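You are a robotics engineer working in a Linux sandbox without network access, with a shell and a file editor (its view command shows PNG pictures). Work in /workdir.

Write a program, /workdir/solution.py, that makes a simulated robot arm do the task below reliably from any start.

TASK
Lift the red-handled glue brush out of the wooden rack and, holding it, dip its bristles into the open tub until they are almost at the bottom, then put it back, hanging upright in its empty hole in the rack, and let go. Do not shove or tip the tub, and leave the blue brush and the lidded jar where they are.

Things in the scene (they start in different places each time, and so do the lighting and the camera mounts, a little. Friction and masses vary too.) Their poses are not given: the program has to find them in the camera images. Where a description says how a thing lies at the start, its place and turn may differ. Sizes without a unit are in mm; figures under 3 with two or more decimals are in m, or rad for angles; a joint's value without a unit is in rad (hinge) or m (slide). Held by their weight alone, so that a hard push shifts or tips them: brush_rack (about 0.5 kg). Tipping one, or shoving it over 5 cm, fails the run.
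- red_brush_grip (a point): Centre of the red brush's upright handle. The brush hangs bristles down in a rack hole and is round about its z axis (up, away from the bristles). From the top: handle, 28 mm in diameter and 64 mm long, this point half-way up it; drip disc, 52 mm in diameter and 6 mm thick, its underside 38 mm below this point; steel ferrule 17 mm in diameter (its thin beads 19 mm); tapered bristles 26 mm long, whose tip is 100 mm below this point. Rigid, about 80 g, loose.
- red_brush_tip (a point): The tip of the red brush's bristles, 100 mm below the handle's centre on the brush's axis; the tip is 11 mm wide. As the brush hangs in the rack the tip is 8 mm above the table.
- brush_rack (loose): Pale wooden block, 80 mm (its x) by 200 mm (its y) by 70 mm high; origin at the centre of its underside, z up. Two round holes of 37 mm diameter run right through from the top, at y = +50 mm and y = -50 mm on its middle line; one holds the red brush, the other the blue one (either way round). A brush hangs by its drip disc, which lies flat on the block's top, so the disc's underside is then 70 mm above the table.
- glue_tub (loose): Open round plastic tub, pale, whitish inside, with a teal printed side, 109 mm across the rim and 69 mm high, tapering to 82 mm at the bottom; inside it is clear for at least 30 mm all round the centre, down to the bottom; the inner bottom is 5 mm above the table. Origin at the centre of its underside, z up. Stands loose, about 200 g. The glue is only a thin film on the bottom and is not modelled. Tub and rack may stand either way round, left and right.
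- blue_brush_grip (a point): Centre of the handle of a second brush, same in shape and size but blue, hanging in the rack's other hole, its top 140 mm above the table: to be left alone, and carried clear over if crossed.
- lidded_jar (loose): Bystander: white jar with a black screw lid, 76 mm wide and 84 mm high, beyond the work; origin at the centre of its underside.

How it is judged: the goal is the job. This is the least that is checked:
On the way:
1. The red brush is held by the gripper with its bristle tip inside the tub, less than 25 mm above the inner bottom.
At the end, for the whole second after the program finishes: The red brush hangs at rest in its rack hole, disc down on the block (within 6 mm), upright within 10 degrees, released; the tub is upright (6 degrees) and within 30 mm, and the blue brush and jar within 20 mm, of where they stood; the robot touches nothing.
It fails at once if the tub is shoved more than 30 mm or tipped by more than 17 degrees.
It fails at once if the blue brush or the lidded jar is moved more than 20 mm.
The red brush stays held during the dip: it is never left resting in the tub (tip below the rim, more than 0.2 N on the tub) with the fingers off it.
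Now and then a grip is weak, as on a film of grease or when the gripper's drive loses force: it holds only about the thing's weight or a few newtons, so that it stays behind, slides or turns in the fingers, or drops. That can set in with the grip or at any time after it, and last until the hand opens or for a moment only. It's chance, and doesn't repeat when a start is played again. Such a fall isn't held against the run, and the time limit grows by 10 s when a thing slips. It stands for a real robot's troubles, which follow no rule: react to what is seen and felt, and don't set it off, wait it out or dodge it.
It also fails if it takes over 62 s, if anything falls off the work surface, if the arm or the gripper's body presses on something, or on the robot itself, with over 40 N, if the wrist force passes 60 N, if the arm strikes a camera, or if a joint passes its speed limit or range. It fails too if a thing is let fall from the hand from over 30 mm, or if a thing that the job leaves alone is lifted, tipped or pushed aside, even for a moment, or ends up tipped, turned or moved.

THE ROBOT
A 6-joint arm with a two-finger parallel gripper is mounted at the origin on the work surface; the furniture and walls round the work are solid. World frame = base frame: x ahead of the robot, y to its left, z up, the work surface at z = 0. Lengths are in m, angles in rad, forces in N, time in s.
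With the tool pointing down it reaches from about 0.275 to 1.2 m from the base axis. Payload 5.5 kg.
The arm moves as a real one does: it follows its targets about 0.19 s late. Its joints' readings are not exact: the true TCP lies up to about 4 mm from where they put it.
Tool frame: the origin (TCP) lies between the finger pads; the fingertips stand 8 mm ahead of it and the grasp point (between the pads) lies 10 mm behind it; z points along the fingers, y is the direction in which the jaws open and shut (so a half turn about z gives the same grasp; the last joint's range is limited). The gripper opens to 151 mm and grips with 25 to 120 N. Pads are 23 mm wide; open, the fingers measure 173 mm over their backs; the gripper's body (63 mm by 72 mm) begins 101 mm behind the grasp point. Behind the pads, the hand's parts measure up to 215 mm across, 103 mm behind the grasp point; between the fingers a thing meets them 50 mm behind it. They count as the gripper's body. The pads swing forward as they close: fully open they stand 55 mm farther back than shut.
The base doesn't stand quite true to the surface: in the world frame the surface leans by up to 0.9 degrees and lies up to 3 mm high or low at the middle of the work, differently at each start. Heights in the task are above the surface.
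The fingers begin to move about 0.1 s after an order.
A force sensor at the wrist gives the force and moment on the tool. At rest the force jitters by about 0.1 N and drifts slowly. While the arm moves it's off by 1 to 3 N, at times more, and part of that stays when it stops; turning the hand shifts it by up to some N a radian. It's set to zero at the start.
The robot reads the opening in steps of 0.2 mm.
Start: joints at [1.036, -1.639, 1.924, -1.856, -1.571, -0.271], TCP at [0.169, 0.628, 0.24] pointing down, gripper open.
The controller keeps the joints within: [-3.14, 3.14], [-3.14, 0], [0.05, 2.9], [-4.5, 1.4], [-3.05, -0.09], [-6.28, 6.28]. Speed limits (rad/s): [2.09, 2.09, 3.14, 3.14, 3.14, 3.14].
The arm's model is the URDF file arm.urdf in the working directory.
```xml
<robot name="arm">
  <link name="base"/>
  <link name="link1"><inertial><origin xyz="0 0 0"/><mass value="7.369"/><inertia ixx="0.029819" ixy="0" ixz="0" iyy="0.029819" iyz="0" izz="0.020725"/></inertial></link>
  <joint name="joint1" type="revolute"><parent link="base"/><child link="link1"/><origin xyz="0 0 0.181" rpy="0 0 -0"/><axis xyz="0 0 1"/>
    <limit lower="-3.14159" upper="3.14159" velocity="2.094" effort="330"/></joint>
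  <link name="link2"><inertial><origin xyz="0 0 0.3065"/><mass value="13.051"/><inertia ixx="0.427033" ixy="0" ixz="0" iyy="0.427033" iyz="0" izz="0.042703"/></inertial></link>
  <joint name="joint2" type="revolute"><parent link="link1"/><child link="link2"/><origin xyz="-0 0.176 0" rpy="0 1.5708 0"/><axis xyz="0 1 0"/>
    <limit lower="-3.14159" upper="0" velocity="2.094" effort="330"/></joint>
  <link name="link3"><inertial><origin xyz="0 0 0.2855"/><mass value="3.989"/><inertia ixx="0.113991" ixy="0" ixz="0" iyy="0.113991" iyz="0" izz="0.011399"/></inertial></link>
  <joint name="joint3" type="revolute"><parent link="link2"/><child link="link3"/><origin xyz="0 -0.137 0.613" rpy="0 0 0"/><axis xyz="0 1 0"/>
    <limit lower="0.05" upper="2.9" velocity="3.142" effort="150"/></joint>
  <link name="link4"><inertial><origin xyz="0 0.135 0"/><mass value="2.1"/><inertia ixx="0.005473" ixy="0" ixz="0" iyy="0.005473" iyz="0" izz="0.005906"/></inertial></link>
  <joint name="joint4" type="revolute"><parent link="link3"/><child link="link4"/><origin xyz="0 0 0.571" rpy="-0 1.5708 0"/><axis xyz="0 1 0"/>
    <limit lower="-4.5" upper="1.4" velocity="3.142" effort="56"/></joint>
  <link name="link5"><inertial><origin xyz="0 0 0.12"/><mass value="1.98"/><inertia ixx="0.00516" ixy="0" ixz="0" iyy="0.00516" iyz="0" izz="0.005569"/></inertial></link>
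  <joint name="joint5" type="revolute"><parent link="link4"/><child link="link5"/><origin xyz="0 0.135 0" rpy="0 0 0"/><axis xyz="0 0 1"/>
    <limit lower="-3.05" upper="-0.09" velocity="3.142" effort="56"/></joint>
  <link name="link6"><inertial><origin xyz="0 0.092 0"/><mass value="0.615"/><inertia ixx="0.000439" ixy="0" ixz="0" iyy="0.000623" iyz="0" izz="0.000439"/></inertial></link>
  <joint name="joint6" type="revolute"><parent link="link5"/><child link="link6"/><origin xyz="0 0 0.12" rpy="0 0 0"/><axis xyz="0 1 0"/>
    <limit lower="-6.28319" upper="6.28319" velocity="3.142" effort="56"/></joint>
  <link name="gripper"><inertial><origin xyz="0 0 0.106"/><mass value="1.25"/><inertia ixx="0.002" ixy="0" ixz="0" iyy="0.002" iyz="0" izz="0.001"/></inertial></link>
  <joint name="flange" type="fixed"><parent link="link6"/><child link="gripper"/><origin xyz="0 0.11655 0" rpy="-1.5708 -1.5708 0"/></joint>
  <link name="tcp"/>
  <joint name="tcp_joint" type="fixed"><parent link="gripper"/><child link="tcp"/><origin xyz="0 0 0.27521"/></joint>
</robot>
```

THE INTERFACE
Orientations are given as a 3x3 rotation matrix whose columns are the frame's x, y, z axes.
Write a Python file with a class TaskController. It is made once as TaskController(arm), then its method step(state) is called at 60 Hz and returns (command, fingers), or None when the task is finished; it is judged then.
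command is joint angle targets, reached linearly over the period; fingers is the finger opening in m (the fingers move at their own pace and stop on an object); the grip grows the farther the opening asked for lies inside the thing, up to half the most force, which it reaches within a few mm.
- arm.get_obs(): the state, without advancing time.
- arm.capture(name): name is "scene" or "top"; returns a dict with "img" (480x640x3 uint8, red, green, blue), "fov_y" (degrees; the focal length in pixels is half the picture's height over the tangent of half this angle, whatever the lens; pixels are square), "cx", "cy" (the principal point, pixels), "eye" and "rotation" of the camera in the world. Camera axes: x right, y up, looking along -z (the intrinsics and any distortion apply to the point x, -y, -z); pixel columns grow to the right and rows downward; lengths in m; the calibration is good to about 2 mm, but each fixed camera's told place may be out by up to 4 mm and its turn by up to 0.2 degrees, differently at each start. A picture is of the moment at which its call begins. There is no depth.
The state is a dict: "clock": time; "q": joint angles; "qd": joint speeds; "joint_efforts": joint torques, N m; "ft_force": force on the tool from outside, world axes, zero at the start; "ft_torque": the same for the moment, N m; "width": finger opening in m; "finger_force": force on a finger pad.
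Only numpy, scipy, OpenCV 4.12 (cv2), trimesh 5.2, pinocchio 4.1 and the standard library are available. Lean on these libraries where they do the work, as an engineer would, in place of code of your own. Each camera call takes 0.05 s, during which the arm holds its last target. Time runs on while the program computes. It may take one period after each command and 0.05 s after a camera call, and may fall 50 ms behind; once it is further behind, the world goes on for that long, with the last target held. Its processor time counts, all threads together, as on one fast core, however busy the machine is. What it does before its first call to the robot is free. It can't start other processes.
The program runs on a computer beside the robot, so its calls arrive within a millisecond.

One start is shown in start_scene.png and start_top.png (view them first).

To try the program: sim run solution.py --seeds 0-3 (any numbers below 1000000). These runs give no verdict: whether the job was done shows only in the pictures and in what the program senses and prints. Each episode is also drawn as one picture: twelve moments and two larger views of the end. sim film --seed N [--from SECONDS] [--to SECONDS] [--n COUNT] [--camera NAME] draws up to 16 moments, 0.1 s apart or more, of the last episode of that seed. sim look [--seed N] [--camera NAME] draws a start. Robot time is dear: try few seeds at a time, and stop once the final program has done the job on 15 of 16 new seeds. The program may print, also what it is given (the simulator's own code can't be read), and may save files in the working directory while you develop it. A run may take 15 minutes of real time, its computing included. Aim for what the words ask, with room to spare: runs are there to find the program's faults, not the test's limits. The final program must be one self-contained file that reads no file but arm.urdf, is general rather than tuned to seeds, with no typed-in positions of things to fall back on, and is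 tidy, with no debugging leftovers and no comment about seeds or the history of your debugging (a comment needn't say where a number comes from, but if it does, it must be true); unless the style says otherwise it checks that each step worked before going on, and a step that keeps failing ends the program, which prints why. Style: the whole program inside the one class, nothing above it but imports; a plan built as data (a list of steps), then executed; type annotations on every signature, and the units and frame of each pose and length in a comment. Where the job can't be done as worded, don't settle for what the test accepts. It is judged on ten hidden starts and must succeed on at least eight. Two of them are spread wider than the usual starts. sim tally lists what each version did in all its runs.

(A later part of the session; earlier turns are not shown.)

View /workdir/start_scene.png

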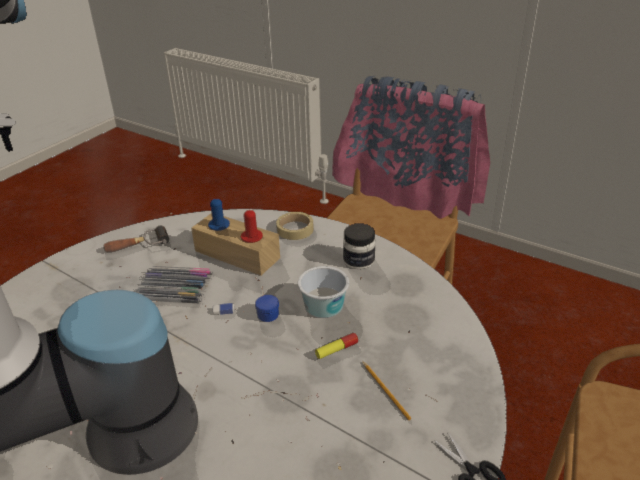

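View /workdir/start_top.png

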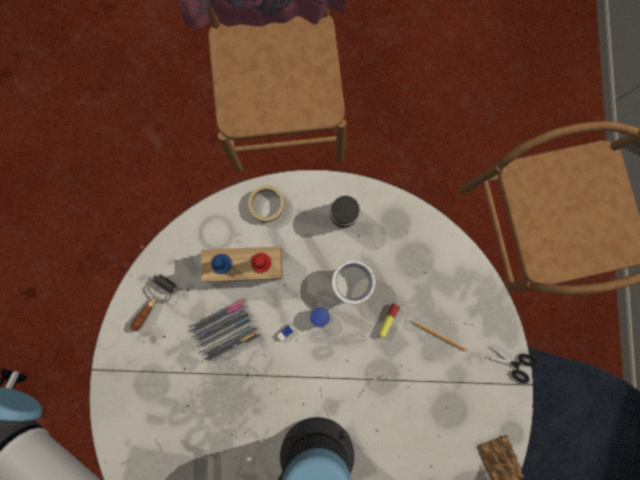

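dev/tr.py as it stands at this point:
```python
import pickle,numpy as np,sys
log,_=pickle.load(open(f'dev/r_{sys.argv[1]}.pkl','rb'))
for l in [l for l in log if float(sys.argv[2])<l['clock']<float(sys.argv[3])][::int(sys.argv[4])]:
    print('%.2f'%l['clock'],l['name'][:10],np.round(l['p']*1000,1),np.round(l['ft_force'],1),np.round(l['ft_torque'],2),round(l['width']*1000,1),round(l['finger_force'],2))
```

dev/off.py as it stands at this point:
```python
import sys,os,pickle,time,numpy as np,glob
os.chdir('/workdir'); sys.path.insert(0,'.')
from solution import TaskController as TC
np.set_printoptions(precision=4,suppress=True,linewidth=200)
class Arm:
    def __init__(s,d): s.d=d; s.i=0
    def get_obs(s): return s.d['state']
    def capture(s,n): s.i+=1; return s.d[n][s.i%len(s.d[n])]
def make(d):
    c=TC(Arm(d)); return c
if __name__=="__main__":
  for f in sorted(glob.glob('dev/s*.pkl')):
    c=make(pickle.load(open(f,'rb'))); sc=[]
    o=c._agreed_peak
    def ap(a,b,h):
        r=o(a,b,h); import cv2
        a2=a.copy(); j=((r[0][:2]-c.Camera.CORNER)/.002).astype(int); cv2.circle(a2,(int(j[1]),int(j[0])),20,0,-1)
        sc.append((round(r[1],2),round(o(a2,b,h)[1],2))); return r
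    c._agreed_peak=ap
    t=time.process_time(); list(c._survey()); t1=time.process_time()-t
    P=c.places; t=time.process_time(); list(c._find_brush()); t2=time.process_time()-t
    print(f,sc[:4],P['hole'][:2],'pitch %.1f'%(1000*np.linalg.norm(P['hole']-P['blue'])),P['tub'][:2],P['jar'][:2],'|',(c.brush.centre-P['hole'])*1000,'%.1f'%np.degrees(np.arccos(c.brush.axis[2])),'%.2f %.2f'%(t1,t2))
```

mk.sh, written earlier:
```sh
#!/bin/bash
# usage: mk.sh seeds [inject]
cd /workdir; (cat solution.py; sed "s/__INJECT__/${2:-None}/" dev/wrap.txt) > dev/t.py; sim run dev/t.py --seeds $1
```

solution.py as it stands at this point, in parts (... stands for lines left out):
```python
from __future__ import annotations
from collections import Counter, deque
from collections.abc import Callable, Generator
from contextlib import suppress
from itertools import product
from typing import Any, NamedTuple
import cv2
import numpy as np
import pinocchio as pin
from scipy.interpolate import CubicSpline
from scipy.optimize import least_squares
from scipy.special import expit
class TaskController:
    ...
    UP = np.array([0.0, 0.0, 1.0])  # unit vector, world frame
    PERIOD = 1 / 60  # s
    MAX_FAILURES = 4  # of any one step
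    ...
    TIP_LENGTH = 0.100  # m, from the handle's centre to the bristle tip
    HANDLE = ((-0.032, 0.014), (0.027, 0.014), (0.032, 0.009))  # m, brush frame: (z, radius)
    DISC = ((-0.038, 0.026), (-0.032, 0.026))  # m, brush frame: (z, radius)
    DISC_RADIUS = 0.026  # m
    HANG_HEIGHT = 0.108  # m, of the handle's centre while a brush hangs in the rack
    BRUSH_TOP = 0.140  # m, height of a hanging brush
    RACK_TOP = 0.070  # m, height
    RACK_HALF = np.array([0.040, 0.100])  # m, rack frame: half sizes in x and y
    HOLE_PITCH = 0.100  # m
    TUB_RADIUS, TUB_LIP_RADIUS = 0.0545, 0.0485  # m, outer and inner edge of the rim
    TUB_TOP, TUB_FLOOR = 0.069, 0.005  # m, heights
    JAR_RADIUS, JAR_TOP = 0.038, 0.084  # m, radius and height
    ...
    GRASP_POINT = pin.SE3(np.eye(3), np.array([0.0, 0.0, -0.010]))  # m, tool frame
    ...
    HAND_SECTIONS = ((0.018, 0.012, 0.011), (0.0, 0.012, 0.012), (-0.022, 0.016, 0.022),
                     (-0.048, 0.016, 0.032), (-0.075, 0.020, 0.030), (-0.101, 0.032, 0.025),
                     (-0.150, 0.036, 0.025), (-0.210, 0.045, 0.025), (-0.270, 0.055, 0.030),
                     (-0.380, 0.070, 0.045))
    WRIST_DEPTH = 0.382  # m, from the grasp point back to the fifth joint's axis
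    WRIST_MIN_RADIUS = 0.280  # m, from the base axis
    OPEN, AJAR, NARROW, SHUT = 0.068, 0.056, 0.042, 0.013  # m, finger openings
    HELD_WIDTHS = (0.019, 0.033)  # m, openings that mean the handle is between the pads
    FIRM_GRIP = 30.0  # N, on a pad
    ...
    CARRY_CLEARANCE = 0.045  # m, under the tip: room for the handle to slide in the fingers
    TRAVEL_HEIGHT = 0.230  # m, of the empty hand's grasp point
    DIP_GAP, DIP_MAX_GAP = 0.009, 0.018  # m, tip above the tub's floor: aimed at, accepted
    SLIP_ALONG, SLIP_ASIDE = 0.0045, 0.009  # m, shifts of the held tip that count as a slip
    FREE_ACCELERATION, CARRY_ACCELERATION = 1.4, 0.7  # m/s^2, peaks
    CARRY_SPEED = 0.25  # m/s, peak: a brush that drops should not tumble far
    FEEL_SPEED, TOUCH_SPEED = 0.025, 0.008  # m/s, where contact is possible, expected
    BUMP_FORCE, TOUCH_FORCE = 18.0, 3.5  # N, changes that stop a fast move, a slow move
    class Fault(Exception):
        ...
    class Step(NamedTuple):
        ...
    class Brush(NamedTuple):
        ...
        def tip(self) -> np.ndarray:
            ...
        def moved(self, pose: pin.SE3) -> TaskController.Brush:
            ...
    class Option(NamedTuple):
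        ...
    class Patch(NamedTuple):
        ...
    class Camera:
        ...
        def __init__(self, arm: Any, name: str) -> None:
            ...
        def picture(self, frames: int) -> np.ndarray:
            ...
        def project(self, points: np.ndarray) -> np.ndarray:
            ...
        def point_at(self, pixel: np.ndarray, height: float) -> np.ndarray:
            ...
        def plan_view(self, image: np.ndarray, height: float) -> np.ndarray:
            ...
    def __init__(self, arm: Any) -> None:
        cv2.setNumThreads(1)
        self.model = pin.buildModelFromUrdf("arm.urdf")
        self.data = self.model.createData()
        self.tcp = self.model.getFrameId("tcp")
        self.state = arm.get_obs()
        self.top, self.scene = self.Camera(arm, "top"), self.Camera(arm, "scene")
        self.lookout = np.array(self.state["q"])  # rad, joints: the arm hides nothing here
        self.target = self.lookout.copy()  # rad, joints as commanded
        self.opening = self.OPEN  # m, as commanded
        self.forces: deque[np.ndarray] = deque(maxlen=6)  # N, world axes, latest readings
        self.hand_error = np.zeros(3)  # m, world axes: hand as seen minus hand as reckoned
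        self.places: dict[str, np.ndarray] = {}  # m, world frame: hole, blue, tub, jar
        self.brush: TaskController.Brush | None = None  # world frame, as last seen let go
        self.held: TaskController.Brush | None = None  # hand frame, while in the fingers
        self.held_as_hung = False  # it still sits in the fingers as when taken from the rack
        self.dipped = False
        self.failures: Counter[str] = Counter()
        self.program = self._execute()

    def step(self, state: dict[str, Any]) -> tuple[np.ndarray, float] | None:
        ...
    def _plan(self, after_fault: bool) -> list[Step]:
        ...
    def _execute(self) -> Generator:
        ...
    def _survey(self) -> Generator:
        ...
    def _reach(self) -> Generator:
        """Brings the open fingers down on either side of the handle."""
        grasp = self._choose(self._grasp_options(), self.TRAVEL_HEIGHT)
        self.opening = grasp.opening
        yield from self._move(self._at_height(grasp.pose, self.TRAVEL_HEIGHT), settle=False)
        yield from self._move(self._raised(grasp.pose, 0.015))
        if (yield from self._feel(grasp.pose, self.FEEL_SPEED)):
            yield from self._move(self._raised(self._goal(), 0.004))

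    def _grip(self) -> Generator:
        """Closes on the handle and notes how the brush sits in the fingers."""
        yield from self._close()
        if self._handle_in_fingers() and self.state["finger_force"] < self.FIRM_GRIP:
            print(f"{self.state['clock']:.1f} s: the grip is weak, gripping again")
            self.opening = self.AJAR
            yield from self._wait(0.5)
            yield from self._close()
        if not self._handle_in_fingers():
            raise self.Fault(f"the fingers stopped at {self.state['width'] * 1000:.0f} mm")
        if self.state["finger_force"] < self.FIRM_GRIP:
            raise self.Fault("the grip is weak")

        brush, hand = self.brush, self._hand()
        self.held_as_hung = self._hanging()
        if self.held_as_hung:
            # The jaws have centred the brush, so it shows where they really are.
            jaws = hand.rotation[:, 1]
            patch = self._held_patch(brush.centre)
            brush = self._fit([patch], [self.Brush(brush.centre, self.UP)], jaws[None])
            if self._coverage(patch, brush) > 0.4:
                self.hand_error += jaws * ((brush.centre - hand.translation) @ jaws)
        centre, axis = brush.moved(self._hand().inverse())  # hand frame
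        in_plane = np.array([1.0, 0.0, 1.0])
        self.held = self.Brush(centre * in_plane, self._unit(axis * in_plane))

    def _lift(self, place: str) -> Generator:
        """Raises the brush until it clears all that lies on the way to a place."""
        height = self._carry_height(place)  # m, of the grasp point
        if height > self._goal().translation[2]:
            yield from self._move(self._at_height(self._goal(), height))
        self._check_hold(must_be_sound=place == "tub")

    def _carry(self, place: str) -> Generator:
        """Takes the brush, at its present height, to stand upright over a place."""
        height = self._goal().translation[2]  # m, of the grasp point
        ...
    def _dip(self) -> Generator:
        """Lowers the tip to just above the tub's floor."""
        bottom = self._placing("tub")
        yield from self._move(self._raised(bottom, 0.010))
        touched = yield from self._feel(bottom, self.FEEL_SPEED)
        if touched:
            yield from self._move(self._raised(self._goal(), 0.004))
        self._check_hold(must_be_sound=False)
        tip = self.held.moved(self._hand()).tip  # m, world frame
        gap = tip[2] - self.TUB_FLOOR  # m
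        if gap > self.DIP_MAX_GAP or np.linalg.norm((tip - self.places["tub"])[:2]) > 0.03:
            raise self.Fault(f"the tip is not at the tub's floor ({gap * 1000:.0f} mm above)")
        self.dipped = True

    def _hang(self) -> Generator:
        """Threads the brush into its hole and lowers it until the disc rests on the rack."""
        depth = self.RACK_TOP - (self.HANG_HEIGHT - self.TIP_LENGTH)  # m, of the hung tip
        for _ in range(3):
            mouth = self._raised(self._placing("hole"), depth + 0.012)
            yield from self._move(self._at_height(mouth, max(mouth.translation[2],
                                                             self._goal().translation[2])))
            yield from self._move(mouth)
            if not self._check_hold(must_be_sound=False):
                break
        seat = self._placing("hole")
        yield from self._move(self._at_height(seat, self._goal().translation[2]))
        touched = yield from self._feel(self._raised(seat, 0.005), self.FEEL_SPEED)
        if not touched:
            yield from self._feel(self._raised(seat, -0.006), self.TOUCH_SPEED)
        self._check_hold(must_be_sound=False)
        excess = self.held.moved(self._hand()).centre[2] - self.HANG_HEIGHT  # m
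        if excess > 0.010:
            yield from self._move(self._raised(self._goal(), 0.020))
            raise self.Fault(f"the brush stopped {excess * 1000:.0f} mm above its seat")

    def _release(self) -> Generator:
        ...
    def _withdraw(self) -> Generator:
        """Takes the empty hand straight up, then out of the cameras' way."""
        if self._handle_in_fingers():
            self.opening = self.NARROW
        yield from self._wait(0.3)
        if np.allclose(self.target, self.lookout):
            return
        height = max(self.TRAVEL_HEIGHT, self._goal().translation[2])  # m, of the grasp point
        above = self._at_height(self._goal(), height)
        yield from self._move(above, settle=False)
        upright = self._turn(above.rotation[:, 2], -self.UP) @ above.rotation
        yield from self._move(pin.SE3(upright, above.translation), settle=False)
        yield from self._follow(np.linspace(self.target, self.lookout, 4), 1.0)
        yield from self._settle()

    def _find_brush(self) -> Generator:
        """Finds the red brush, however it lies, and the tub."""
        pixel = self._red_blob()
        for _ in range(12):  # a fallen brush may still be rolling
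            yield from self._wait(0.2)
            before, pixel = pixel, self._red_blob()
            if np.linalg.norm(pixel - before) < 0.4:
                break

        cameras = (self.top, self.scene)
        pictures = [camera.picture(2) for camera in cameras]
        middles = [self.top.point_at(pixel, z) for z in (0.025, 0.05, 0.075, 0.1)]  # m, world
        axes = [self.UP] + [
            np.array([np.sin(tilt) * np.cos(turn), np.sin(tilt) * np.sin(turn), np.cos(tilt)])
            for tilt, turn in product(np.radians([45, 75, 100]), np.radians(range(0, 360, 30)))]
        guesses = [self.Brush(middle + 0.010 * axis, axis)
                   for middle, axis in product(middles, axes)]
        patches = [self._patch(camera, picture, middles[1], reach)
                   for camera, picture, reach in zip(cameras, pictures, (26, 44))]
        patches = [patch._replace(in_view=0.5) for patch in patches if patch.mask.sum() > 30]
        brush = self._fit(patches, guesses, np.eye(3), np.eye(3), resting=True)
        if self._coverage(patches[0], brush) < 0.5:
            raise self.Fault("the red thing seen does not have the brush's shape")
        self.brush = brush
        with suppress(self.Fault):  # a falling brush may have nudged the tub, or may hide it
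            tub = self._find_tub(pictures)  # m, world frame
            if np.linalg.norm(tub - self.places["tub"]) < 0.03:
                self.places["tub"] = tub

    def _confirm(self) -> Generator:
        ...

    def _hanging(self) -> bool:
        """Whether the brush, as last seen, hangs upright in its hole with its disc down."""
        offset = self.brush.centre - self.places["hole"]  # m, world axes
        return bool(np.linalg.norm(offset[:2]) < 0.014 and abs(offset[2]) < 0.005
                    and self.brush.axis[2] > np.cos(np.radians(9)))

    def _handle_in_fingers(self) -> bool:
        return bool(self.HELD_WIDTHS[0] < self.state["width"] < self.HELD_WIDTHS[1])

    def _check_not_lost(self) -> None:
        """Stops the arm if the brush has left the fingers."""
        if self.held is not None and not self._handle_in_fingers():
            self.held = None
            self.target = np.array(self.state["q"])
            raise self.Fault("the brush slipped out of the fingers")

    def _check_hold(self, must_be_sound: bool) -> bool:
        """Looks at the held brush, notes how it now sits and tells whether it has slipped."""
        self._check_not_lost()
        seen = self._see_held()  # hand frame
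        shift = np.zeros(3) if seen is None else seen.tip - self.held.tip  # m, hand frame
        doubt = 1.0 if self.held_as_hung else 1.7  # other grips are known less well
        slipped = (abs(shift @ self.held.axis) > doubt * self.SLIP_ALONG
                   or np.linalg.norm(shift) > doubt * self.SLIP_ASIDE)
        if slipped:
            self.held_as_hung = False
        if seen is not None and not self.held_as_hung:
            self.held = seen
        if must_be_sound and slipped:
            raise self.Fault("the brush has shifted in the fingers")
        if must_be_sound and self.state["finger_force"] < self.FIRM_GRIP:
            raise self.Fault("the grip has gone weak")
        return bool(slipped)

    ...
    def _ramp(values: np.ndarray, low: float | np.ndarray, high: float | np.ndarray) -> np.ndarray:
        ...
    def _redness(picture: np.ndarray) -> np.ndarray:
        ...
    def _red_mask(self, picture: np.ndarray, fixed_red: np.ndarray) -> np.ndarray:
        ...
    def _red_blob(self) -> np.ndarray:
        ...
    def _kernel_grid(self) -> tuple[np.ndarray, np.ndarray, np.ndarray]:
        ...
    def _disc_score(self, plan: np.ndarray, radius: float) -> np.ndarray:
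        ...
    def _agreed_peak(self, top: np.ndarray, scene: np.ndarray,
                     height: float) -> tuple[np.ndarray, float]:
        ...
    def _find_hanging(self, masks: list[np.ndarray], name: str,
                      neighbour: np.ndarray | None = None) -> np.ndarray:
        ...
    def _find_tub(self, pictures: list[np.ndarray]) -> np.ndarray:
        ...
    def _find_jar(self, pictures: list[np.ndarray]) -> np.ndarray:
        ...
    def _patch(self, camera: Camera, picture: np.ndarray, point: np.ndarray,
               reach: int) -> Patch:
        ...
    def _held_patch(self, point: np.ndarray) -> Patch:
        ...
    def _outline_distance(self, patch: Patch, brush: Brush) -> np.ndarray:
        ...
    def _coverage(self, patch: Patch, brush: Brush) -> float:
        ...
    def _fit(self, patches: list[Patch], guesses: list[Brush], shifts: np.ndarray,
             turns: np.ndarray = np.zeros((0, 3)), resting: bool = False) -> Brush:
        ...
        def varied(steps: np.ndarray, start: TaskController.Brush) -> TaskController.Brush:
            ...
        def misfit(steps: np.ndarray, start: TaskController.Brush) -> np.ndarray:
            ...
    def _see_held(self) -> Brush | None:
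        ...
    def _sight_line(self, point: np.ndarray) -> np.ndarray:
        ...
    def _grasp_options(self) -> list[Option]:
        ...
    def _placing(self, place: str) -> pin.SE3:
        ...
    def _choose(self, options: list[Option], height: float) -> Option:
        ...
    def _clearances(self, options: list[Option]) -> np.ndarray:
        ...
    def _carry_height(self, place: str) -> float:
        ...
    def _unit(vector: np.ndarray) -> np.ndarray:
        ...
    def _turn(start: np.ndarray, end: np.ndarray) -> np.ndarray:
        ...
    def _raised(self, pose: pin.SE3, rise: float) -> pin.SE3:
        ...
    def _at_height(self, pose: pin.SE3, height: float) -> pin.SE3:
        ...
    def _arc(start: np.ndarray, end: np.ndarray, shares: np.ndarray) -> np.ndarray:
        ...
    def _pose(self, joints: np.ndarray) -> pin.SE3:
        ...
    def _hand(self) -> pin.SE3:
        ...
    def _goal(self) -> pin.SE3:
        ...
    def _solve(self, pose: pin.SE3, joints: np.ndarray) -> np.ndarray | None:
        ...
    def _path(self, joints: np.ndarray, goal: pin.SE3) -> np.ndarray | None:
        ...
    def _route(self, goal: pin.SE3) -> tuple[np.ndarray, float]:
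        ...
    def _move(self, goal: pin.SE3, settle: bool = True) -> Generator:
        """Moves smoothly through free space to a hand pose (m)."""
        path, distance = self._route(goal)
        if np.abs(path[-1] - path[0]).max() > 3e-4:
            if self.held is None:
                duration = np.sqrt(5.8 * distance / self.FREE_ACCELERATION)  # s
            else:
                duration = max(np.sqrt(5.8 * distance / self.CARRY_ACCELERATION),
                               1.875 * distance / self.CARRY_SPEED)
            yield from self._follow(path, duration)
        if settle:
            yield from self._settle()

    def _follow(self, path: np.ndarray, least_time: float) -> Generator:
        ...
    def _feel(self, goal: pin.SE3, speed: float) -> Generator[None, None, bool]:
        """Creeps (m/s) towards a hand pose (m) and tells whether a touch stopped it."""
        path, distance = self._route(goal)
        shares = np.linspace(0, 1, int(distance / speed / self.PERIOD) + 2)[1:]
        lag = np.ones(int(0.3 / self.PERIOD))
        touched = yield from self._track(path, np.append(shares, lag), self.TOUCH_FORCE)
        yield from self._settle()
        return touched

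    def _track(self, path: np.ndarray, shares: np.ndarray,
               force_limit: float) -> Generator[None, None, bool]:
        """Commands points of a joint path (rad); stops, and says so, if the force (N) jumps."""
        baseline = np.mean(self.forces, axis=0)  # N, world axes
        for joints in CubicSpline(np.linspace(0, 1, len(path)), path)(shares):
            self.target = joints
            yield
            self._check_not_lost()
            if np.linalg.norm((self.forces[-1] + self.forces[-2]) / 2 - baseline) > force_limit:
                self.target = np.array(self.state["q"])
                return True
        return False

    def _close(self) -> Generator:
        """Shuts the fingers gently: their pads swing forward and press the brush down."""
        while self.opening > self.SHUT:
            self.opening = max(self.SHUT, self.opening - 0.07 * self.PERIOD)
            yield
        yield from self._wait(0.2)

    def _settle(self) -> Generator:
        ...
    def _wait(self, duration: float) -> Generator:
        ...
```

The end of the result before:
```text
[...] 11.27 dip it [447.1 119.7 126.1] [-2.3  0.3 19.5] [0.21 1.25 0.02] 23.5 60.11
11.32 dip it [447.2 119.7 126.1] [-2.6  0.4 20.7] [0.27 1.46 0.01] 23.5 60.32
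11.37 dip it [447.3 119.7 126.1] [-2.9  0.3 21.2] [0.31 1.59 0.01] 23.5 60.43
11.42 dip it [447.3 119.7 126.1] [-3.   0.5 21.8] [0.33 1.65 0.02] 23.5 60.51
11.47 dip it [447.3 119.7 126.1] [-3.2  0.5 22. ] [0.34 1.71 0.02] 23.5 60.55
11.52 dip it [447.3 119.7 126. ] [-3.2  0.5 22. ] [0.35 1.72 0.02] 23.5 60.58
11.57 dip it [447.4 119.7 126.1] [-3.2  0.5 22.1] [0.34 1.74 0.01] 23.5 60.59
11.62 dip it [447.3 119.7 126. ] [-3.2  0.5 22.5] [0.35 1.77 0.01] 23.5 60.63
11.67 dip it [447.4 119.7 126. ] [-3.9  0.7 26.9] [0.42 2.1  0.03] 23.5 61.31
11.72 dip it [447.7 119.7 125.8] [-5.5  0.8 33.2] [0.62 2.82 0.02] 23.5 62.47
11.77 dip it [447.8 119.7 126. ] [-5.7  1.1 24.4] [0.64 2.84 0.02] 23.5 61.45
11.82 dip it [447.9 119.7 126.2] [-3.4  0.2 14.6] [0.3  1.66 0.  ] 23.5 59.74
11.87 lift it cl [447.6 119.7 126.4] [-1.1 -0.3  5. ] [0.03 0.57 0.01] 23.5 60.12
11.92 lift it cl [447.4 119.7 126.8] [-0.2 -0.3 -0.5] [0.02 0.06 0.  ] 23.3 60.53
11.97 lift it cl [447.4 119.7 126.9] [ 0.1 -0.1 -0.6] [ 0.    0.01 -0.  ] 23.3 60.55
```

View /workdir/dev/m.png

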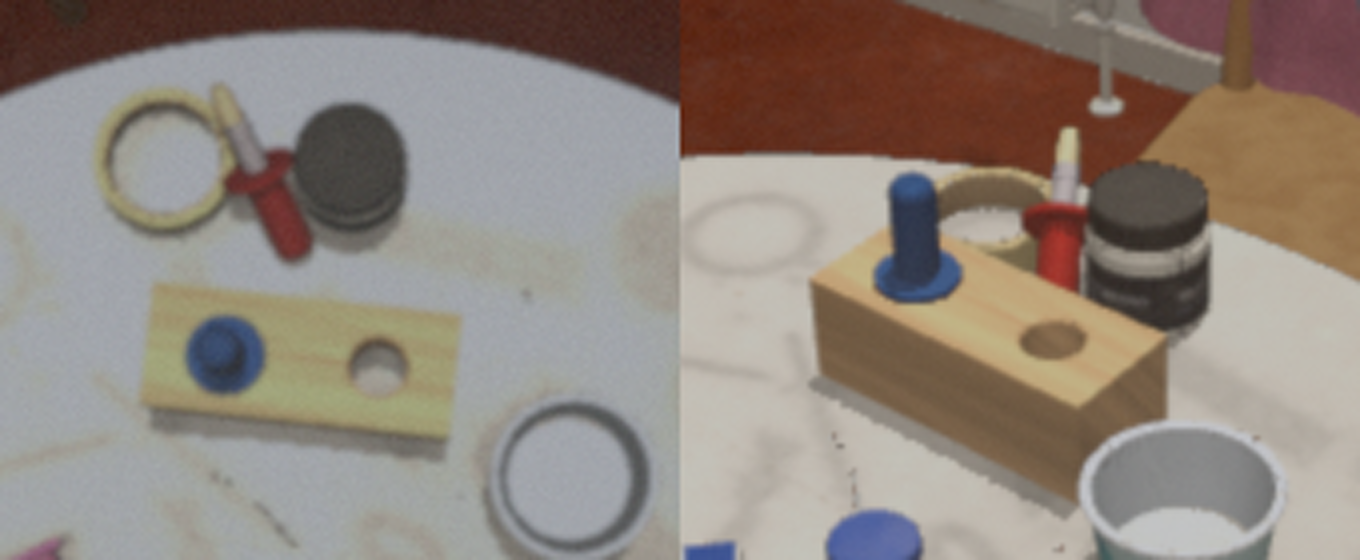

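```bash
cd /workdir; cat > dev/ed.py <<'E'
s=open('/workdir/solution.py').read()
def rep(a,b):
    global s
    assert s.count(a)==1,(s.count(a),a)
    s=s.replace(a,b)
def between(a,b,new):
    global s
    i=s.index(a); j=s.index(b,i); s=s[:i]+new+s[j:]
def save(): open('/workdir/solution.py','w').write(s)
E
python3 - <<'E'
import sys; sys.path.insert(0,'dev')
from ed import *
rep("        self.hand_error = np.zeros(3)","        self.free_force = np.zeros(3)  # N, world axes: the reading before the latest move\n        self.hand_error = np.zeros(3)")
rep("        baseline = np.mean(self.forces, axis=0)  # N, world axes\n","        self.free_force = np.mean(self.forces, axis=0)\n")
rep('''            if np.linalg.norm((self.forces[-1] + self.forces[-2]) / 2 - baseline) > force_limit:
''','''            if self._contact_force() > force_limit:
''')
rep('''        path, distance = self._route(goal)
        shares =''','''        if self._contact_force() > 2 * self.TOUCH_FORCE:
            return True
        path, distance = self._route(goal)
        shares =''')
rep('''    def _handle_in_fingers(self) -> bool:
''','''    def _contact_force(self) -> float:
        """How much the force on the hand (N) has changed since the latest move began."""
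        return float(np.linalg.norm((self.forces[-1] + self.forces[-2]) / 2 - self.free_force))

    def _handle_in_fingers(self) -> bool:
        """Whether the fingers stand as far apart as the handle is thick."""
''')
rep("self.TRAVEL_HEIGHT), settle=False)","self.TRAVEL_HEIGHT))")
rep("        yield from self._wait(0.2)\n\n    def _settle","        yield from self._wait(0.3)\n\n    def _settle")
rep('''        if height > self._goal().translation[2]:
            yield from self._move(self._at_height(self._goal(), height))
''','''        if height > self._goal().translation[2]:
            for _ in self._move(self._at_height(self._goal(), height)):
                yield
                if place == "tub" and self.held_as_hung and not self._grip_firm():
                    yield from self._settle()
                    break
''')
rep('''        if self._handle_in_fingers() and self.state["finger_force"] < self.FIRM_GRIP:''','''        if self._handle_in_fingers() and not self._grip_firm():''')
rep('''        if self.state["finger_force"] < self.FIRM_GRIP:''','''        if not self._grip_firm():''')
rep('''        if must_be_sound and self.state["finger_force"] < self.FIRM_GRIP:''','''        if must_be_sound and not self._grip_firm():''')
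rep('''    def _check_not_lost(''','''    def _grip_firm(self) -> bool:
        """Whether the pads press about as hard as they are told to."""
        return bool(self.state["finger_force"] > self.FIRM_GRIP)

    def _check_not_lost(''')
rep('''                    yield from self._settle()
                    break
''','''                    yield from self._settle()
                    raise self.Fault("the grip has gone weak")
''')
rep('''        for _ in range(3):
            mouth =''','''        for _ in range(3):
            if self.held.moved(self._goal()).tip[2] < self.RACK_TOP:
                break
            mouth =''')
save()
E
dev/mk.sh 20-25 | grep -vE "let go|confirm|withdraw|drawn" | cut -c1-190
```

```text
seed 20: ran (26.76 s, 0.53 s of it while the program computed)
  peaks (forces smoothed over 0.04 s; joint_speed as a share of its limit): {'wrist_N': 8.56, 'joint_speed': 0.61}
  printed:
      0.1-  0.1 find the things    p[169.5 627.5 250. ] w150.8 f0 F0 brush [ 522.8 -133.7  108. ] axis [  0.   0. 100.] {'hole': array([ 522.8, -133.7,  108. ]), 'blue': array([ 522., -238.,
      0.1-  5.1 reach for the brus p[ 522.8 -133.7  108.3] w68.0 f0 F5  feel:False,0.3
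      5.1-  6.2 grip the handle    p[ 526.4 -134.8  108.5] w24.9 f60 F12 err [ 3.2 -0.8  0. ] held [0.1 0.  0.5] [  -0.    0. -100.] z [   0.1   -0.1 -100. ]
      6.2-  7.7 lift the brush out p[ 526.  -134.5  229. ] w24.9 f60 F7  see:[ 1.6 -0.  -0. ]
      7.7-  9.7 carry it to the tu p[460.2  75.5 229.4] w24.9 f60 F2  see:[3.2 0.  2.2]
      9.7- 11.8 dip it             p[459.8  75.9 114.6] w24.9 f60 F2  feel:False,0.1 see:[ 3.5 -0.   1.8]
     11.8- 13.2 lift it clear      p[459.9  75.9 229. ] w24.9 f60 F3  see:[ 3.2 -0.   2.1]
     13.2- 15.2 carry it to the ra p[ 522.7 -133.3  229.4] w24.9 f60 F2  see:[ 1.3 -0.   0.2]
     15.2- 20.3 lower it into its  p[ 522.8 -133.8  108.5] w24.9 f61 F7  see:[ 1.1 -0.   0.7] feel:False,0.1 feel:True,6.0 see:[ 0.9 -0.   0.3]
     24.6- 24.8 find the brush     p[172.7 626.6 250. ] w56.1 f0 F0 brush [ 524.6 -132.3  106.5] axis [ 5.2  3.9 99.8]
    25.5 s: the brush has been dipped and hangs in its hole
    key 0.42723
seed 21: ran (29.18 s, 0.45 s of it while the program computed)
  peaks (forces smoothed over 0.04 s; joint_speed as a share of its limit): {'wrist_N': 8.26, 'joint_speed': 0.57}
  printed:
      0.1-  0.1 find the things    p[169.5 627.5 250. ] w150.8 f0 F0 brush [531.6 264.2 108. ] axis [  0.   0. 100.] {'hole': array([531.6, 264.2, 108. ]), 'blue': array([502., 172., 108.]),
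      0.1-  4.4 reach for the brus p[531.5 264.3 108.2] w68.0 f0 F4  feel:False,0.2
      4.4-  5.5 grip the handle    p[537.7 264.3 108.6] w24.9 f60 F9 err [ 5.6 -0.   0. ] held [-0.1 -0.   0.5] [   0.    0. -100.] z [   0.1    0.  -100. ]
      5.5-  7.2 lift the brush out p[537.2 264.3 285.1] w24.7 f60 F7  see:[ 0.2 -0.  -2.5]
      7.2- 10.8 carry it to the tu p[ 498.1 -169.5  285.5] w24.7 f60 F3  see:[-2.6 -0.  -0.2]
     10.8- 13.1 dip it             p[ 497.9 -169.9  114.7] w24.7 f60 F2  feel:False,0.1 see:[-4.2 -0.   1.2]
     13.1- 14.8 lift it clear      p[ 498.  -169.9  285.1] w24.7 f60 F3  see:[-3.1 -0.  -0.2]
     14.8- 18.3 carry it to the ra p[531.7 263.8 285.5] w24.7 f60 F2  see:[ 1.8 -0.  -2.5]
     18.3- 23.6 lower it into its  p[531.6 264.3 108.7] w24.7 f61 F8  see:[ 1.9 -0.  -1.9] feel:False,0.2 feel:True,6.1 see:[ 0.7 -0.  -0.4]
     27.0- 27.3 find the brush     p[175.1 627.5 250.1] w56.1 f0 F0 brush [532.7 264.3 107.5] axis [  0.9   0.  100. ]
    27.9 s: the brush has been dipped and hangs in its hole
    key 0.45159
seed 22: ran (28.9 s, 0.47 s of it while the program computed)
  peaks (forces smoothed over 0.04 s; joint_speed as a share of its limit): {'wrist_N': 9.71, 'joint_speed': 0.61}
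  printed:
      0.1-  0.1 find the things    p[169.5 627.5 250.1] w150.8 f0 F0 brush [481.9 -69.3 108. ] axis [  0.   0. 100.] {'hole': array([481.9, -69.3, 108. ]), 'blue': array([472.,  34., 108.]),
      0.1-  5.0 reach for the brus p[481.9 -69.3 108.2] w68.0 f0 F4  feel:False,0.2
      5.0-  6.2 grip the handle    p[481.  -69.2 108.5] w24.9 f59 F12 err [-1.3  0.4 -0. ] held [0.1 0.  0.5] [  -0.    0. -100.] z [   0.1   -0.  -100. ]
      6.2-  7.9 lift the brush out p[480.6 -69.  285. ] w24.7 f60 F8  see:[-2.3 -0.  -0.3]
      7.9- 10.5 carry it to the tu p[573.9 223.4 285.4] w24.7 f60 F2  see:[-5.6  0.  -0. ]
     10.5- 12.9 dip it             p[573.9 223.9 114.6] w24.7 f60 F3  feel:False,0.1 see:[-3.4 -0.  -0.9]
     12.9- 14.6 lift it clear      p[574.  223.9 285. ] w24.7 f60 F3  see:[-6.9  0.  -0.1]
     14.6- 17.2 carry it to the ra p[482.1 -69.1 285.4] w24.7 f60 F2  see:[-1.6 -0.  -0.2]
     17.2- 22.6 lower it into its  p[481.9 -69.4 108.5] w24.7 f61 F9  see:[-0.5  0.  -0.4] feel:False,0.2 feel:True,6.0 see:[-0.7 -0.  -0.4]
     26.7- 27.0 find the brush     p[168.2 627.9 250. ] w56.1 f0 F0 brush [483.3 -69.1 107.1] axis [  1.1   0.7 100. ]
    27.6 s: the brush has been dipped and hangs in its hole
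    key 0.44587
seed 23: ran (44.16 s, 0.89 s of it while the program computed)
  peaks (forces smoothed over 0.04 s; joint_speed as a share of its limit): {'wrist_N': 8.84, 'joint_speed': 0.58}
  printed:
      0.1-  0.1 find the things    p[169.5 627.5 250. ] w150.8 f0 F0 brush [532.7 189.  108. ] axis [  0.   0. 100.] {'hole': array([532.7, 189. , 108. ]), 'blue': array([560., 286., 108.]),
      0.1-  4.4 reach for the brus p[532.6 189.  108.2] w68.0 f0 F4  feel:False,0.2
      4.4-  5.5 grip the handle    p[536.  189.  108.4] w24.9 f60 F12 err [ 2.9 -0.   0. ] held [-0.  -0.   0.4] [   0.    0. -100.] z [   0.1    0.  -100. ]
      5.5-  7.0 lift the brush out p[535.6 189.  228.9] w24.6 f63 F6 
    7.0 s: 'lift the brush out' failed: the grip has gone weak
      7.0-  7.0 lift it clear      p[535.6 189.  228.9] w24.6 f63 F0  see:[-2.4 -0.   4.5]
      7.0-  7.4 carry it to the ra p[533.1 189.  229.4] w24.6 f63 F1  see:[-2.3 -0.   4.8]
      7.4- 13.3 lower it into its  p[532.7 188.1 114.4] w24.6 f64 F7  see:[0.7 0.  0.4] feel:False,0.1 feel:True,6.8 see:[-1.7 -0.  -0.3]
     16.9- 17.2 find the brush     p[172.5 627.5 250. ] w56.1 f0 F0 brush [533.8 189.6 107.4] axis [  1.1   2.5 100. ]
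     17.8- 21.8 reach for the brus p[533.7 189.6 107.6] w68.0 f0 F5  feel:False,0.2
     21.8- 22.9 grip the handle    p[534.9 189.6 107.9] w24.9 f60 F14 err [ 3.6 -0.   0. ] held [-0.   0.   0.5] [   0.    0. -100.] z [   0.1    0.  -100. ]
     22.9- 24.4 lift the brush out p[534.4 189.6 229. ] w24.9 f60 F6  see:[-2.2  0.  -1.2]
     24.4- 27.1 carry it to the tu p[ 568.  -121.4  229.4] w24.9 f60 F3  see:[-0.8  0.  -0.6]
     27.1- 29.2 dip it             p[ 567.9 -122.   114.6] w24.9 f60 F3  feel:False,0.2 see:[-3.1 -0.  -0.1]
     29.2- 30.6 lift it clear      p[ 568.  -122.   229.1] w24.9 f60 F3  see:[-1.1 -0.  -0.5]
     30.6- 33.2 carry it to the ra p[532.8 188.5 229.4] w24.9 f60 F2  see:[-2.8 -0.  -1. ]
     33.2- 38.4 lower it into its  p[532.7 189.  107.8] w24.9 f61 F9  see:[-3.   0.  -0.5] feel:False,0.1 feel:True,5.3 see:[-2.2 -0.  -0.6]
     41.9- 42.1 find the brush     p[173.1 627.6 250. ] w56.1 f0 F0 brush [533.4 188.9 107.3] axis [  1.4   2.3 100. ]
    42.8 s: the brush has been dipped and hangs in its hole
    key 0.40957
seed 24: ran (26.72 s, 0.43 s of it while the program computed)
  peaks (forces smoothed over 0.04 s; joint_speed as a share of its limit): {'wrist_N': 8.71, 'joint_speed': 0.6}
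  printed:
      0.1-  0.1 find the things    p[169.5 627.5 250. ] w150.8 f0 F0 brush [554.8 -24.6 108. ] axis [  0.   0. 100.] {'hole': array([554.8, -24.6, 108. ]), 'blue': array([ 550., -124.,  108.
      0.1-  4.8 reach for the brus p[554.8 -24.6 108.2] w68.0 f0 F4  feel:False,0.2
    5.9 s: the grip is weak, gripping again
      4.8-  7.3 grip the handle    p[552.1 -23.9 108.4] w24.9 f60 F11 err [-3.2  0.9 -0. ] held [0.  0.  0.4] [  -0.    0. -100.] z [   0.1   -0.  -100. ]
      7.3-  8.8 lift the brush out p[551.7 -23.8 228.9] w24.9 f60 F6  see:[ 2.3 -0.   0.1]
      8.8- 10.4 carry it to the tu p[480.2 123.6 229.3] w24.9 f60 F2  see:[ 0.5 -0.   0.1]
     10.4- 12.5 dip it             p[479.9 124.  114.6] w24.9 f60 F2  feel:False,0.2 see:[-1.4 -0.  -0.9]
     12.5- 13.9 lift it clear      p[480.  123.9 229. ] w24.9 f60 F3  see:[-0.5 -0.   0.2]
     13.9- 15.5 carry it to the ra p[554.6 -24.1 229.3] w24.9 f60 F2  see:[ 2.4 -0.  -0.1]
     15.5- 20.6 lower it into its  p[554.9 -24.7 108.5] w24.9 f61 F8  see:[ 2.1  0.  -0.1] feel:False,0.1 feel:True,6.0 see:[ 1.1 -0.  -0.6]
     24.6- 24.8 find the brush     p[166.4 628.4 250. ] w56.1 f0 F1 brush [556.9 -23.4 106.6] axis [ 3.8  2.8 99.9]
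    25.4 s: the brush has been dipped and hangs in its hole
    key 0.41981
seed 25: ran (27.62 s, 0.47 s of it while the program computed)
  peaks (forces smoothed over 0.04 s; joint_speed as a share of its limit): {'wrist_N': 10.67, 'joint_speed': 0.58}
  printed:
      0.1-  0.1 find the things    p[169.5 627.5 250. ] w150.8 f0 F0 brush [514.8 173.7 108. ] axis [  0.   0. 100.] {'hole': array([514.8, 173.7, 108. ]), 'blue': array([510.,  70., 108.]),
      0.1-  4.5 reach for the brus p[514.8 173.6 108.2] w68.0 f0 F4  feel:False,0.2
      4.5-  5.6 grip the handle    p[513.  173.6 108.6] w24.9 f59 F14 err [-2.4  0.  -0. ] held [0.  0.  0.6] [  -0.    0. -100.] z [   0.1   -0.  -100. ]
      5.6-  7.3 lift the brush out p[512.4 173.6 285.2] w24.9 f60 F9  see:[-1.2  0.  -0.3]
      7.3-  9.9 carry it to the tu p[ 528.1 -123.5  285.5] w24.9 f60 F2  see:[ 1.9 -0.   0.3]
      9.9- 12.2 dip it             p[ 527.9 -124.   114.8] w24.9 f60 F2  feel:False,0.1 see:[ 2.   0.  -0.2]
     12.2- 13.9 lift it clear      p[ 528.  -124.   285.2] w24.9 f60 F2  see:[1.6 0.  0.1]
     13.9- 16.5 carry it to the ra p[514.9 173.2 285.6] w24.9 f60 F2  see:[-1.7 -0.  -0.2]
     16.5- 21.9 lower it into its  p[515.  173.6 108.6] w24.9 f61 F10  see:[-0.7  0.  -0.9] feel:False,0.2 feel:True,6.0 see:[ 1.6  0.  -0.9]
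     25.4- 25.7 find the brush     p[167.  627.5 249.9] w56.1 f0 F0 brush [517.6 175.3 106.6] axis [ 3.9  3.  99.9]
    26.3 s: the brush has been dipped and hangs in its hole
    key 0.43212
6 run
```

```bash
cd /workdir; python3 dev/tr.py 0.40957 6.2 7.1 2; echo; python3 dev/tr.py 0.41981 5.5 6.1 2
```

```text
6.22 lift the b [535.7 189.  149.9] [-0.2  0.5 -1.4] [ 0.    0.   -0.02] 24.9 60.03
6.25 lift the b [535.7 189.  156. ] [-0.6  0.1 -0.9] [ 0.    0.01 -0.01] 24.9 60.03
6.28 lift the b [535.8 189.  162.3] [-0.9  1.  -0.4] [ 0.   -0.   -0.02] 24.9 60.03
6.32 lift the b [535.9 189.  168.6] [ 0.6  0.2 -1.3] [ 0.02 -0.   -0.01] 24.9 60.03
6.35 lift the b [535.9 189.  175. ] [ 1.  -0.3 -1.7] [ 0.01 -0.   -0.01] 24.9 60.03
6.38 lift the b [536.  189.  181.3] [ 1.2  0.3 -0.4] [ 0.01 -0.   -0.02] 24.9 60.03
6.42 lift the b [536.  189.  187.4] [-0.2  1.1 -0.2] [ 0.   -0.01 -0.01] 24.9 60.03
6.45 lift the b [536.1 189.  193.2] [-0.5  1.   0.2] [ 0.01  0.   -0.02] 24.9 60.02
6.48 lift the b [536.1 189.  198.7] [-0.3  0.9 -0.6] [ 0.   -0.   -0.02] 24.9 60.02
6.52 lift the b [536.1 189.  203.8] [-1.   0.3 -0.1] [ 0.01 -0.01 -0.03] 24.9 60.02
6.55 lift the b [536.  189.  208.5] [-0.7  0.  -0.2] [-0.01 -0.01 -0.01] 24.9 60.02
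6.58 lift the b [536.  189.  212.7] [ 0.  -0.3  0.1] [ 0.01  0.   -0.02] 24.9 60.02
6.62 lift the b [536.  189.  216.2] [-0.4 -0.2  0.1] [-0.01  0.   -0.  ] 24.9 60.02
6.65 lift the b [536.  189.  219.3] [-1.   0.7  0.6] [ 0.    0.01 -0.02] 24.9 60.02
6.68 lift the b [535.9 189.  221.8] [-0.1  0.   0.6] [-0.    0.01 -0.01] 24.9 60.02
6.72 lift the b [535.9 189.  223.8] [ 0.6  0.7 -0.1] [-0.    0.01 -0.01] 24.9 60.02
6.75 lift the b [535.9 188.9 225.4] [-0.1  0.4 -0.3] [ 0.    0.01 -0.01] 24.9 60.02
6.78 lift the b [535.8 189.  226.5] [-0.3  0.  -0.2] [ 0.    0.   -0.01] 24.9 59.99
6.82 lift the b [535.7 189.  227.3] [-0.5  0.2 -0.6] [-0.   -0.   -0.01] 24.9 59.99
6.85 lift the b [535.7 189.  228. ] [-0.1  0.5 -0.8] [ 0.01  0.01 -0.02] 26.3 19.81
6.88 lift the b [535.7 189.  228.3] [-0.4  0.4 -0.7] [ 0.01  0.01 -0.  ] 26.7 10.21
6.92 lift the b [535.7 189.  228.7] [-0.3  0.4 -0.7] [ 0.    0.   -0.01] 26.7 7.8
6.95 lift the b [535.6 189.  228.8] [-0.1  0.2 -1.1] [ 0.01  0.01 -0.02] 24.6 63.01
7.03 carry it t [535.6 189.  229.1] [-0.1  0.2 -1.2] [-0.   -0.01 -0.01] 24.6 63.02
7.07 carry it t [535.5 189.  229.2] [-0.1  0.3 -1.2] [ 0.02 -0.01  0.  ] 24.6 63.02

5.51 grip the h [554.9 -24.7 108. ] [-4.1  1.4 10.5] [ 0.35  1.29 -0.  ] 26.7 12.56
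5.54 grip the h [555.2 -24.7 108.4] [-1.6  0.5  8.2] [ 0.19  0.56 -0.01] 25.3 47.42
5.58 grip the h [555.3 -24.8 108.5] [-0.8  0.3  6.1] [ 0.1   0.24 -0.  ] 24.9 59.8
5.61 grip the h [555.3 -24.8 108.5] [-1.   0.3  6.2] [ 0.09  0.3  -0.  ] 24.9 59.82
5.64 grip the h [555.3 -24.8 108.5] [-1.   0.3  6.3] [0.1 0.3 0. ] 24.9 59.82
5.67 grip the h [555.3 -24.8 108.5] [-1.   0.3  6.2] [ 0.11  0.29 -0.01] 24.9 59.82
5.71 grip the h [555.3 -24.8 108.5] [-0.3  0.1  5.1] [ 0.02 -0.    0.01] 24.9 60.28
5.74 grip the h [555.3 -24.8 108.5] [-0.4  0.1  5.5] [0.03 0.05 0.01] 24.9 60.29
5.78 grip the h [555.1 -24.7 108.3] [ 0.2 -0.1  0.4] [-0.01 -0.14 -0.  ] 26.3 19.49
5.81 grip the h [555.  -24.7 108.2] [0.2 0.1 0.7] [-0.   -0.15  0.  ] 26.7 11.21
5.84 grip the h [554.9 -24.7 108.1] [0.1 0.1 0.9] [ 0.   -0.15 -0.01] 26.7 9.96
5.88 grip the h [555.  -24.7 108.1] [0.  0.  1.1] [-0.01 -0.13 -0.  ] 26.7 9.68
5.91 grip the h [555.  -24.7 108.1] [-0.   0.1  1. ] [-0.   -0.12  0.  ] 26.7 9.57
5.94 grip the h [555.  -24.7 108.1] [0.1 0.  1.2] [ 0.01 -0.12  0.01] 26.7 9.54
5.97 grip the h [555.  -24.7 108.1] [0.1 0.  1.1] [ 0.01 -0.12  0.01] 26.7 9.53
6.01 grip the h [555.  -24.7 108.1] [-0.   0.1  1.1] [-0.   -0.12  0.01] 26.7 9.52
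6.04 grip the h [554.9 -24.6 108.1] [-0.2  0.1  0.1] [ 0.02  0.01 -0.  ] 30.6 0.0
6.08 grip the h [554.9 -24.6 108. ] [-0.2  0.1 -0. ] [ 0.02  0.02 -0.01] 35.8 0.0
```

```bash
cd /workdir; cat > dev/feas.py <<'E'
from off import *
import pinocchio as pin, collections
rng=np.random.default_rng(0); res=collections.Counter(); ts=[]; bad=[]; ex=[]
for k in range(12):
    c=make(pickle.load(open(f'dev/s{k}.pkl','rb'))); list(c._survey()); P=c.places; n=0
    al=c._unit((P['blue']-P['hole'])[:2])
    def free(p,r):
        q=p[:2]-(P['hole']+P['blue'])[:2]/2; d=max(abs(q@al)-.1,abs(q@[al[1],-al[0]])-.04)
        return min(d,np.linalg.norm((p-P['tub'])[:2])-.045,np.linalg.norm((p-P['jar'])[:2])-.038)>r and np.hypot(p[0]-.17,p[1])<.53
    while n<15:
        p=P['hole']+(P['tub']-P['hole'])*rng.random()+np.r_[rng.normal(0,.09,2),0]; p[2]=.020
        a=rng.uniform(0,2*np.pi); ax=np.r_[np.cos(a)*.982,np.sin(a)*.982,-.19]; side=np.r_[-np.sin(a),np.cos(a),0]
        if not(all(free(p+s*ax,r) for s,r in((.02,.014),(0,.014),(-.06,.009),(-.095,.005))) and all(free(p-.035*ax+s*side,0) for s in(-.026,0,.026))): continue
        n+=1; c.brush=c.Brush(p,ax); c.target=c.lookout.copy(); c.held=None; c.dipped=True; t=time.process_time()
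        try:
            g=c._choose(c._grasp_options(),c.TRAVEL_HEIGHT); ts.append(time.process_time()-t)
        except c.Fault: res['no grasp']+=1; bad.append((k,np.round(p[:2],2),round(np.degrees(a)))); continue
        gap=c._clearances([g])[0]
        c.held=c.brush.moved(g.pose.inverse()); c.target=c._path(c.target,c._at_height(g.pose,.29))[-1]
        slant=np.degrees(np.arccos(-c.held.axis[2]))
        try:
            for pl in ('tub','hole'):
                h=c._placing(pl); c.target=c._path(c.target,c._at_height(h,.29))[-1]
            res['ok']+=1; ex.append((slant,gap*1000,h.act(np.array([0,0,-.382]))[0]))
        except c.Fault: res['no place']+=1; print('noplace',k,p,slant,pl)
print(res,np.mean(ts),np.max(ts)); print(bad); ex=np.array(ex); print(np.percentile(ex,[0,5,25,50,75,95,100],axis=0))
E
OMP_NUM_THREADS=1 python3 dev/feas.py
```

```bash
cd /workdir; sed -i 's/yield from self._move(self._raised(bottom, 0.010))/yield from self._move(self._raised(bottom, 0.025))/' solution.py; dev/mk.sh 8 "('lift it clear',1,0.0,0.031,1.2)"| cut -c1-190
```

```text
Counter({'ok': 149, 'no grasp': 31}) 0.1502195216375839 0.7490158539999996
[(0, array([0.63, 0.02]), 233), (0, array([ 0.6 , -0.14]), 87), (0, array([ 0.48, -0.21]), 353), (1, array([ 0.5 , -0.24]), 346), (2, array([ 0.54, -0.12]), 103), (2, array([0.44, 0.26]), 350), (2, array([0.47, 0.06]), 5), (3, array([0.62, 0.05]), 238), (3, array([ 0.54, -0.12]), 128), (4, array([ 0.54, -0.16]), 286), (4, array([ 0.35, -0.07]), 171), (4, array([ 0.61, -0.04]), 310), (4, array([0.28, 0.03]), 139), (5, array([0.52, 0.1 ]), 214), (5, array([0.51, 0.08]), 58), (5, array([ 0.56, -0.  ]), 297), (5, array([ 0.4 , -0.07]), 164), (5, array([ 0.51, -0.16]), 271), (6, array([ 0.51, -0.19]), 188), (6, array([ 0.44, -0.05]), 40), (6, array([ 0.37, -0.1 ]), 7), (7, array([ 0.21, -0.04]), 169), (7, array([ 0.4 , -0.04]), 12), (7, array([0.56, 0.04]), 229), (7, array([0.58, 0.07]), 237), (8, array([ 0.57, -0.09]), 20), (9, array([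 0.34, -0.02]), 168), (10, array([ 0.38, -0.11]), 54), (10, array([ 0.4 , -0.16]), 289), (10, array([ 0.37, -0.14]), 145), (10, array([ 0.55, -0.03]), 101)]
[[49.9796 -2.7208  0.197 ]
 [49.9796 -2.0299  0.3271]
 [49.9796  1.1998  0.4562]
 [59.986   6.2428  0.6365]
 [79.9957  7.1925  0.8322]
 [79.9957  7.1925  0.9245]
 [79.9957  7.1925  0.9556]]
```

```text
seed 8: ran (45.0 s, 1.33 s of it while the program computed)
  peaks (forces smoothed over 0.04 s; joint_speed as a share of its limit): {'wrist_N': 8.42, 'joint_speed': 0.61}
  printed:
      0.1-  0.1 find the things    p[169.5 627.6 250. ] w150.8 f0 F0 brush [512.6 214.3 108. ] axis [  0.   0. 100.] {'hole': array([512.6, 214.3, 108. ]), 'blue': array([530., 118., 108.]),
      0.1-  4.4 reach for the brus p[512.5 214.3 108.2] w68.0 f0 F4  feel:False,0.2
    5.5 s: the grip is weak, gripping again
      4.4-  6.9 grip the handle    p[515.3 214.3 108.5] w24.9 f60 F10 err [ 2.3 -0.   0. ] held [-0.   0.   0.5] [   0.    0. -100.] z [   0.1    0.  -100. ]
      6.9-  8.7 lift the brush out p[514.9 214.3 285. ] w24.7 f60 F7  see:[-1.  -0.  -0.1]
      8.7- 12.3 carry it to the tu p[ 456.2 -237.6  285.4] w24.7 f60 F2  see:[-0.1 -0.  -0.5]
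     12.3- 15.2 dip it             p[ 456.  -237.9  114.7] w24.7 f60 F2  feel:False,0.2 see:[-2.3 -0.   0.3]
    INJECT 15.1917
     15.2- 16.6 lift it clear      p[ 456.2 -238.2  279.2] w16.7 f0 F2 
    16.6 s: 'lift it clear' failed: the brush slipped out of the fingers
     16.6- 20.0 withdraw           p[172.2 627.3 250. ] w13.0 f0 F4 
     20.0- 20.2 find the brush     p[171.8 627.6 250.1] w13.0 f0 F0 brush [ 457.6 -239.4  104.7] axis [  2.4   0.2 100. ]
     20.2- 26.2 reach for the brus p[ 457.6 -239.4  104.9] w56.1 f0 F4  feel:False,0.2
     26.2- 27.1 grip the handle    p[ 457.9 -239.7  105.1] w24.9 f60 F9 err [ 2.3 -0.   0. ] held [ 0.2 -0.   0.4] [  -0.    0. -100.] z [  -2.3   -0.3 -100. ]
     27.1- 28.9 lift it clear      p[ 457.6 -239.4  284.9] w24.9 f60 F6  see:[-0.7 -0.  -1.1]
     28.9- 32.5 carry it to the ra p[512.3 213.1 285.3] w24.9 f60 F2  see:[-0.7  0.   1.3]
     32.5- 39.2 lower it into its  p[511.7 212.2 107.9] w24.9 f61 F7  see:[ 7.   0.  -1.4] feel:False,0.2 feel:True,6.5 see:[-5.4 -0.   0.2]
     39.2- 39.7 let go             p[511.5 212.2 107.9] w56.1 f0 F6 
     39.7- 42.7 withdraw           p[172.3 627.3 250.1] w56.1 f0 F4 
     42.7- 43.0 find the brush     p[171.8 627.5 250.1] w56.1 f0 F0 brush [512.8 212.4 107.2] axis [  0.8   1.3 100. ]
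     43.0- 43.6 confirm that it ha p[171.8 627.5 250. ] w56.1 f0 F0 
    43.6 s: the brush has been dipped and hangs in its hole
    key 0.41615
seed 8 drawn, picture: /workdir/pics/film_30_8.png
1 run
```

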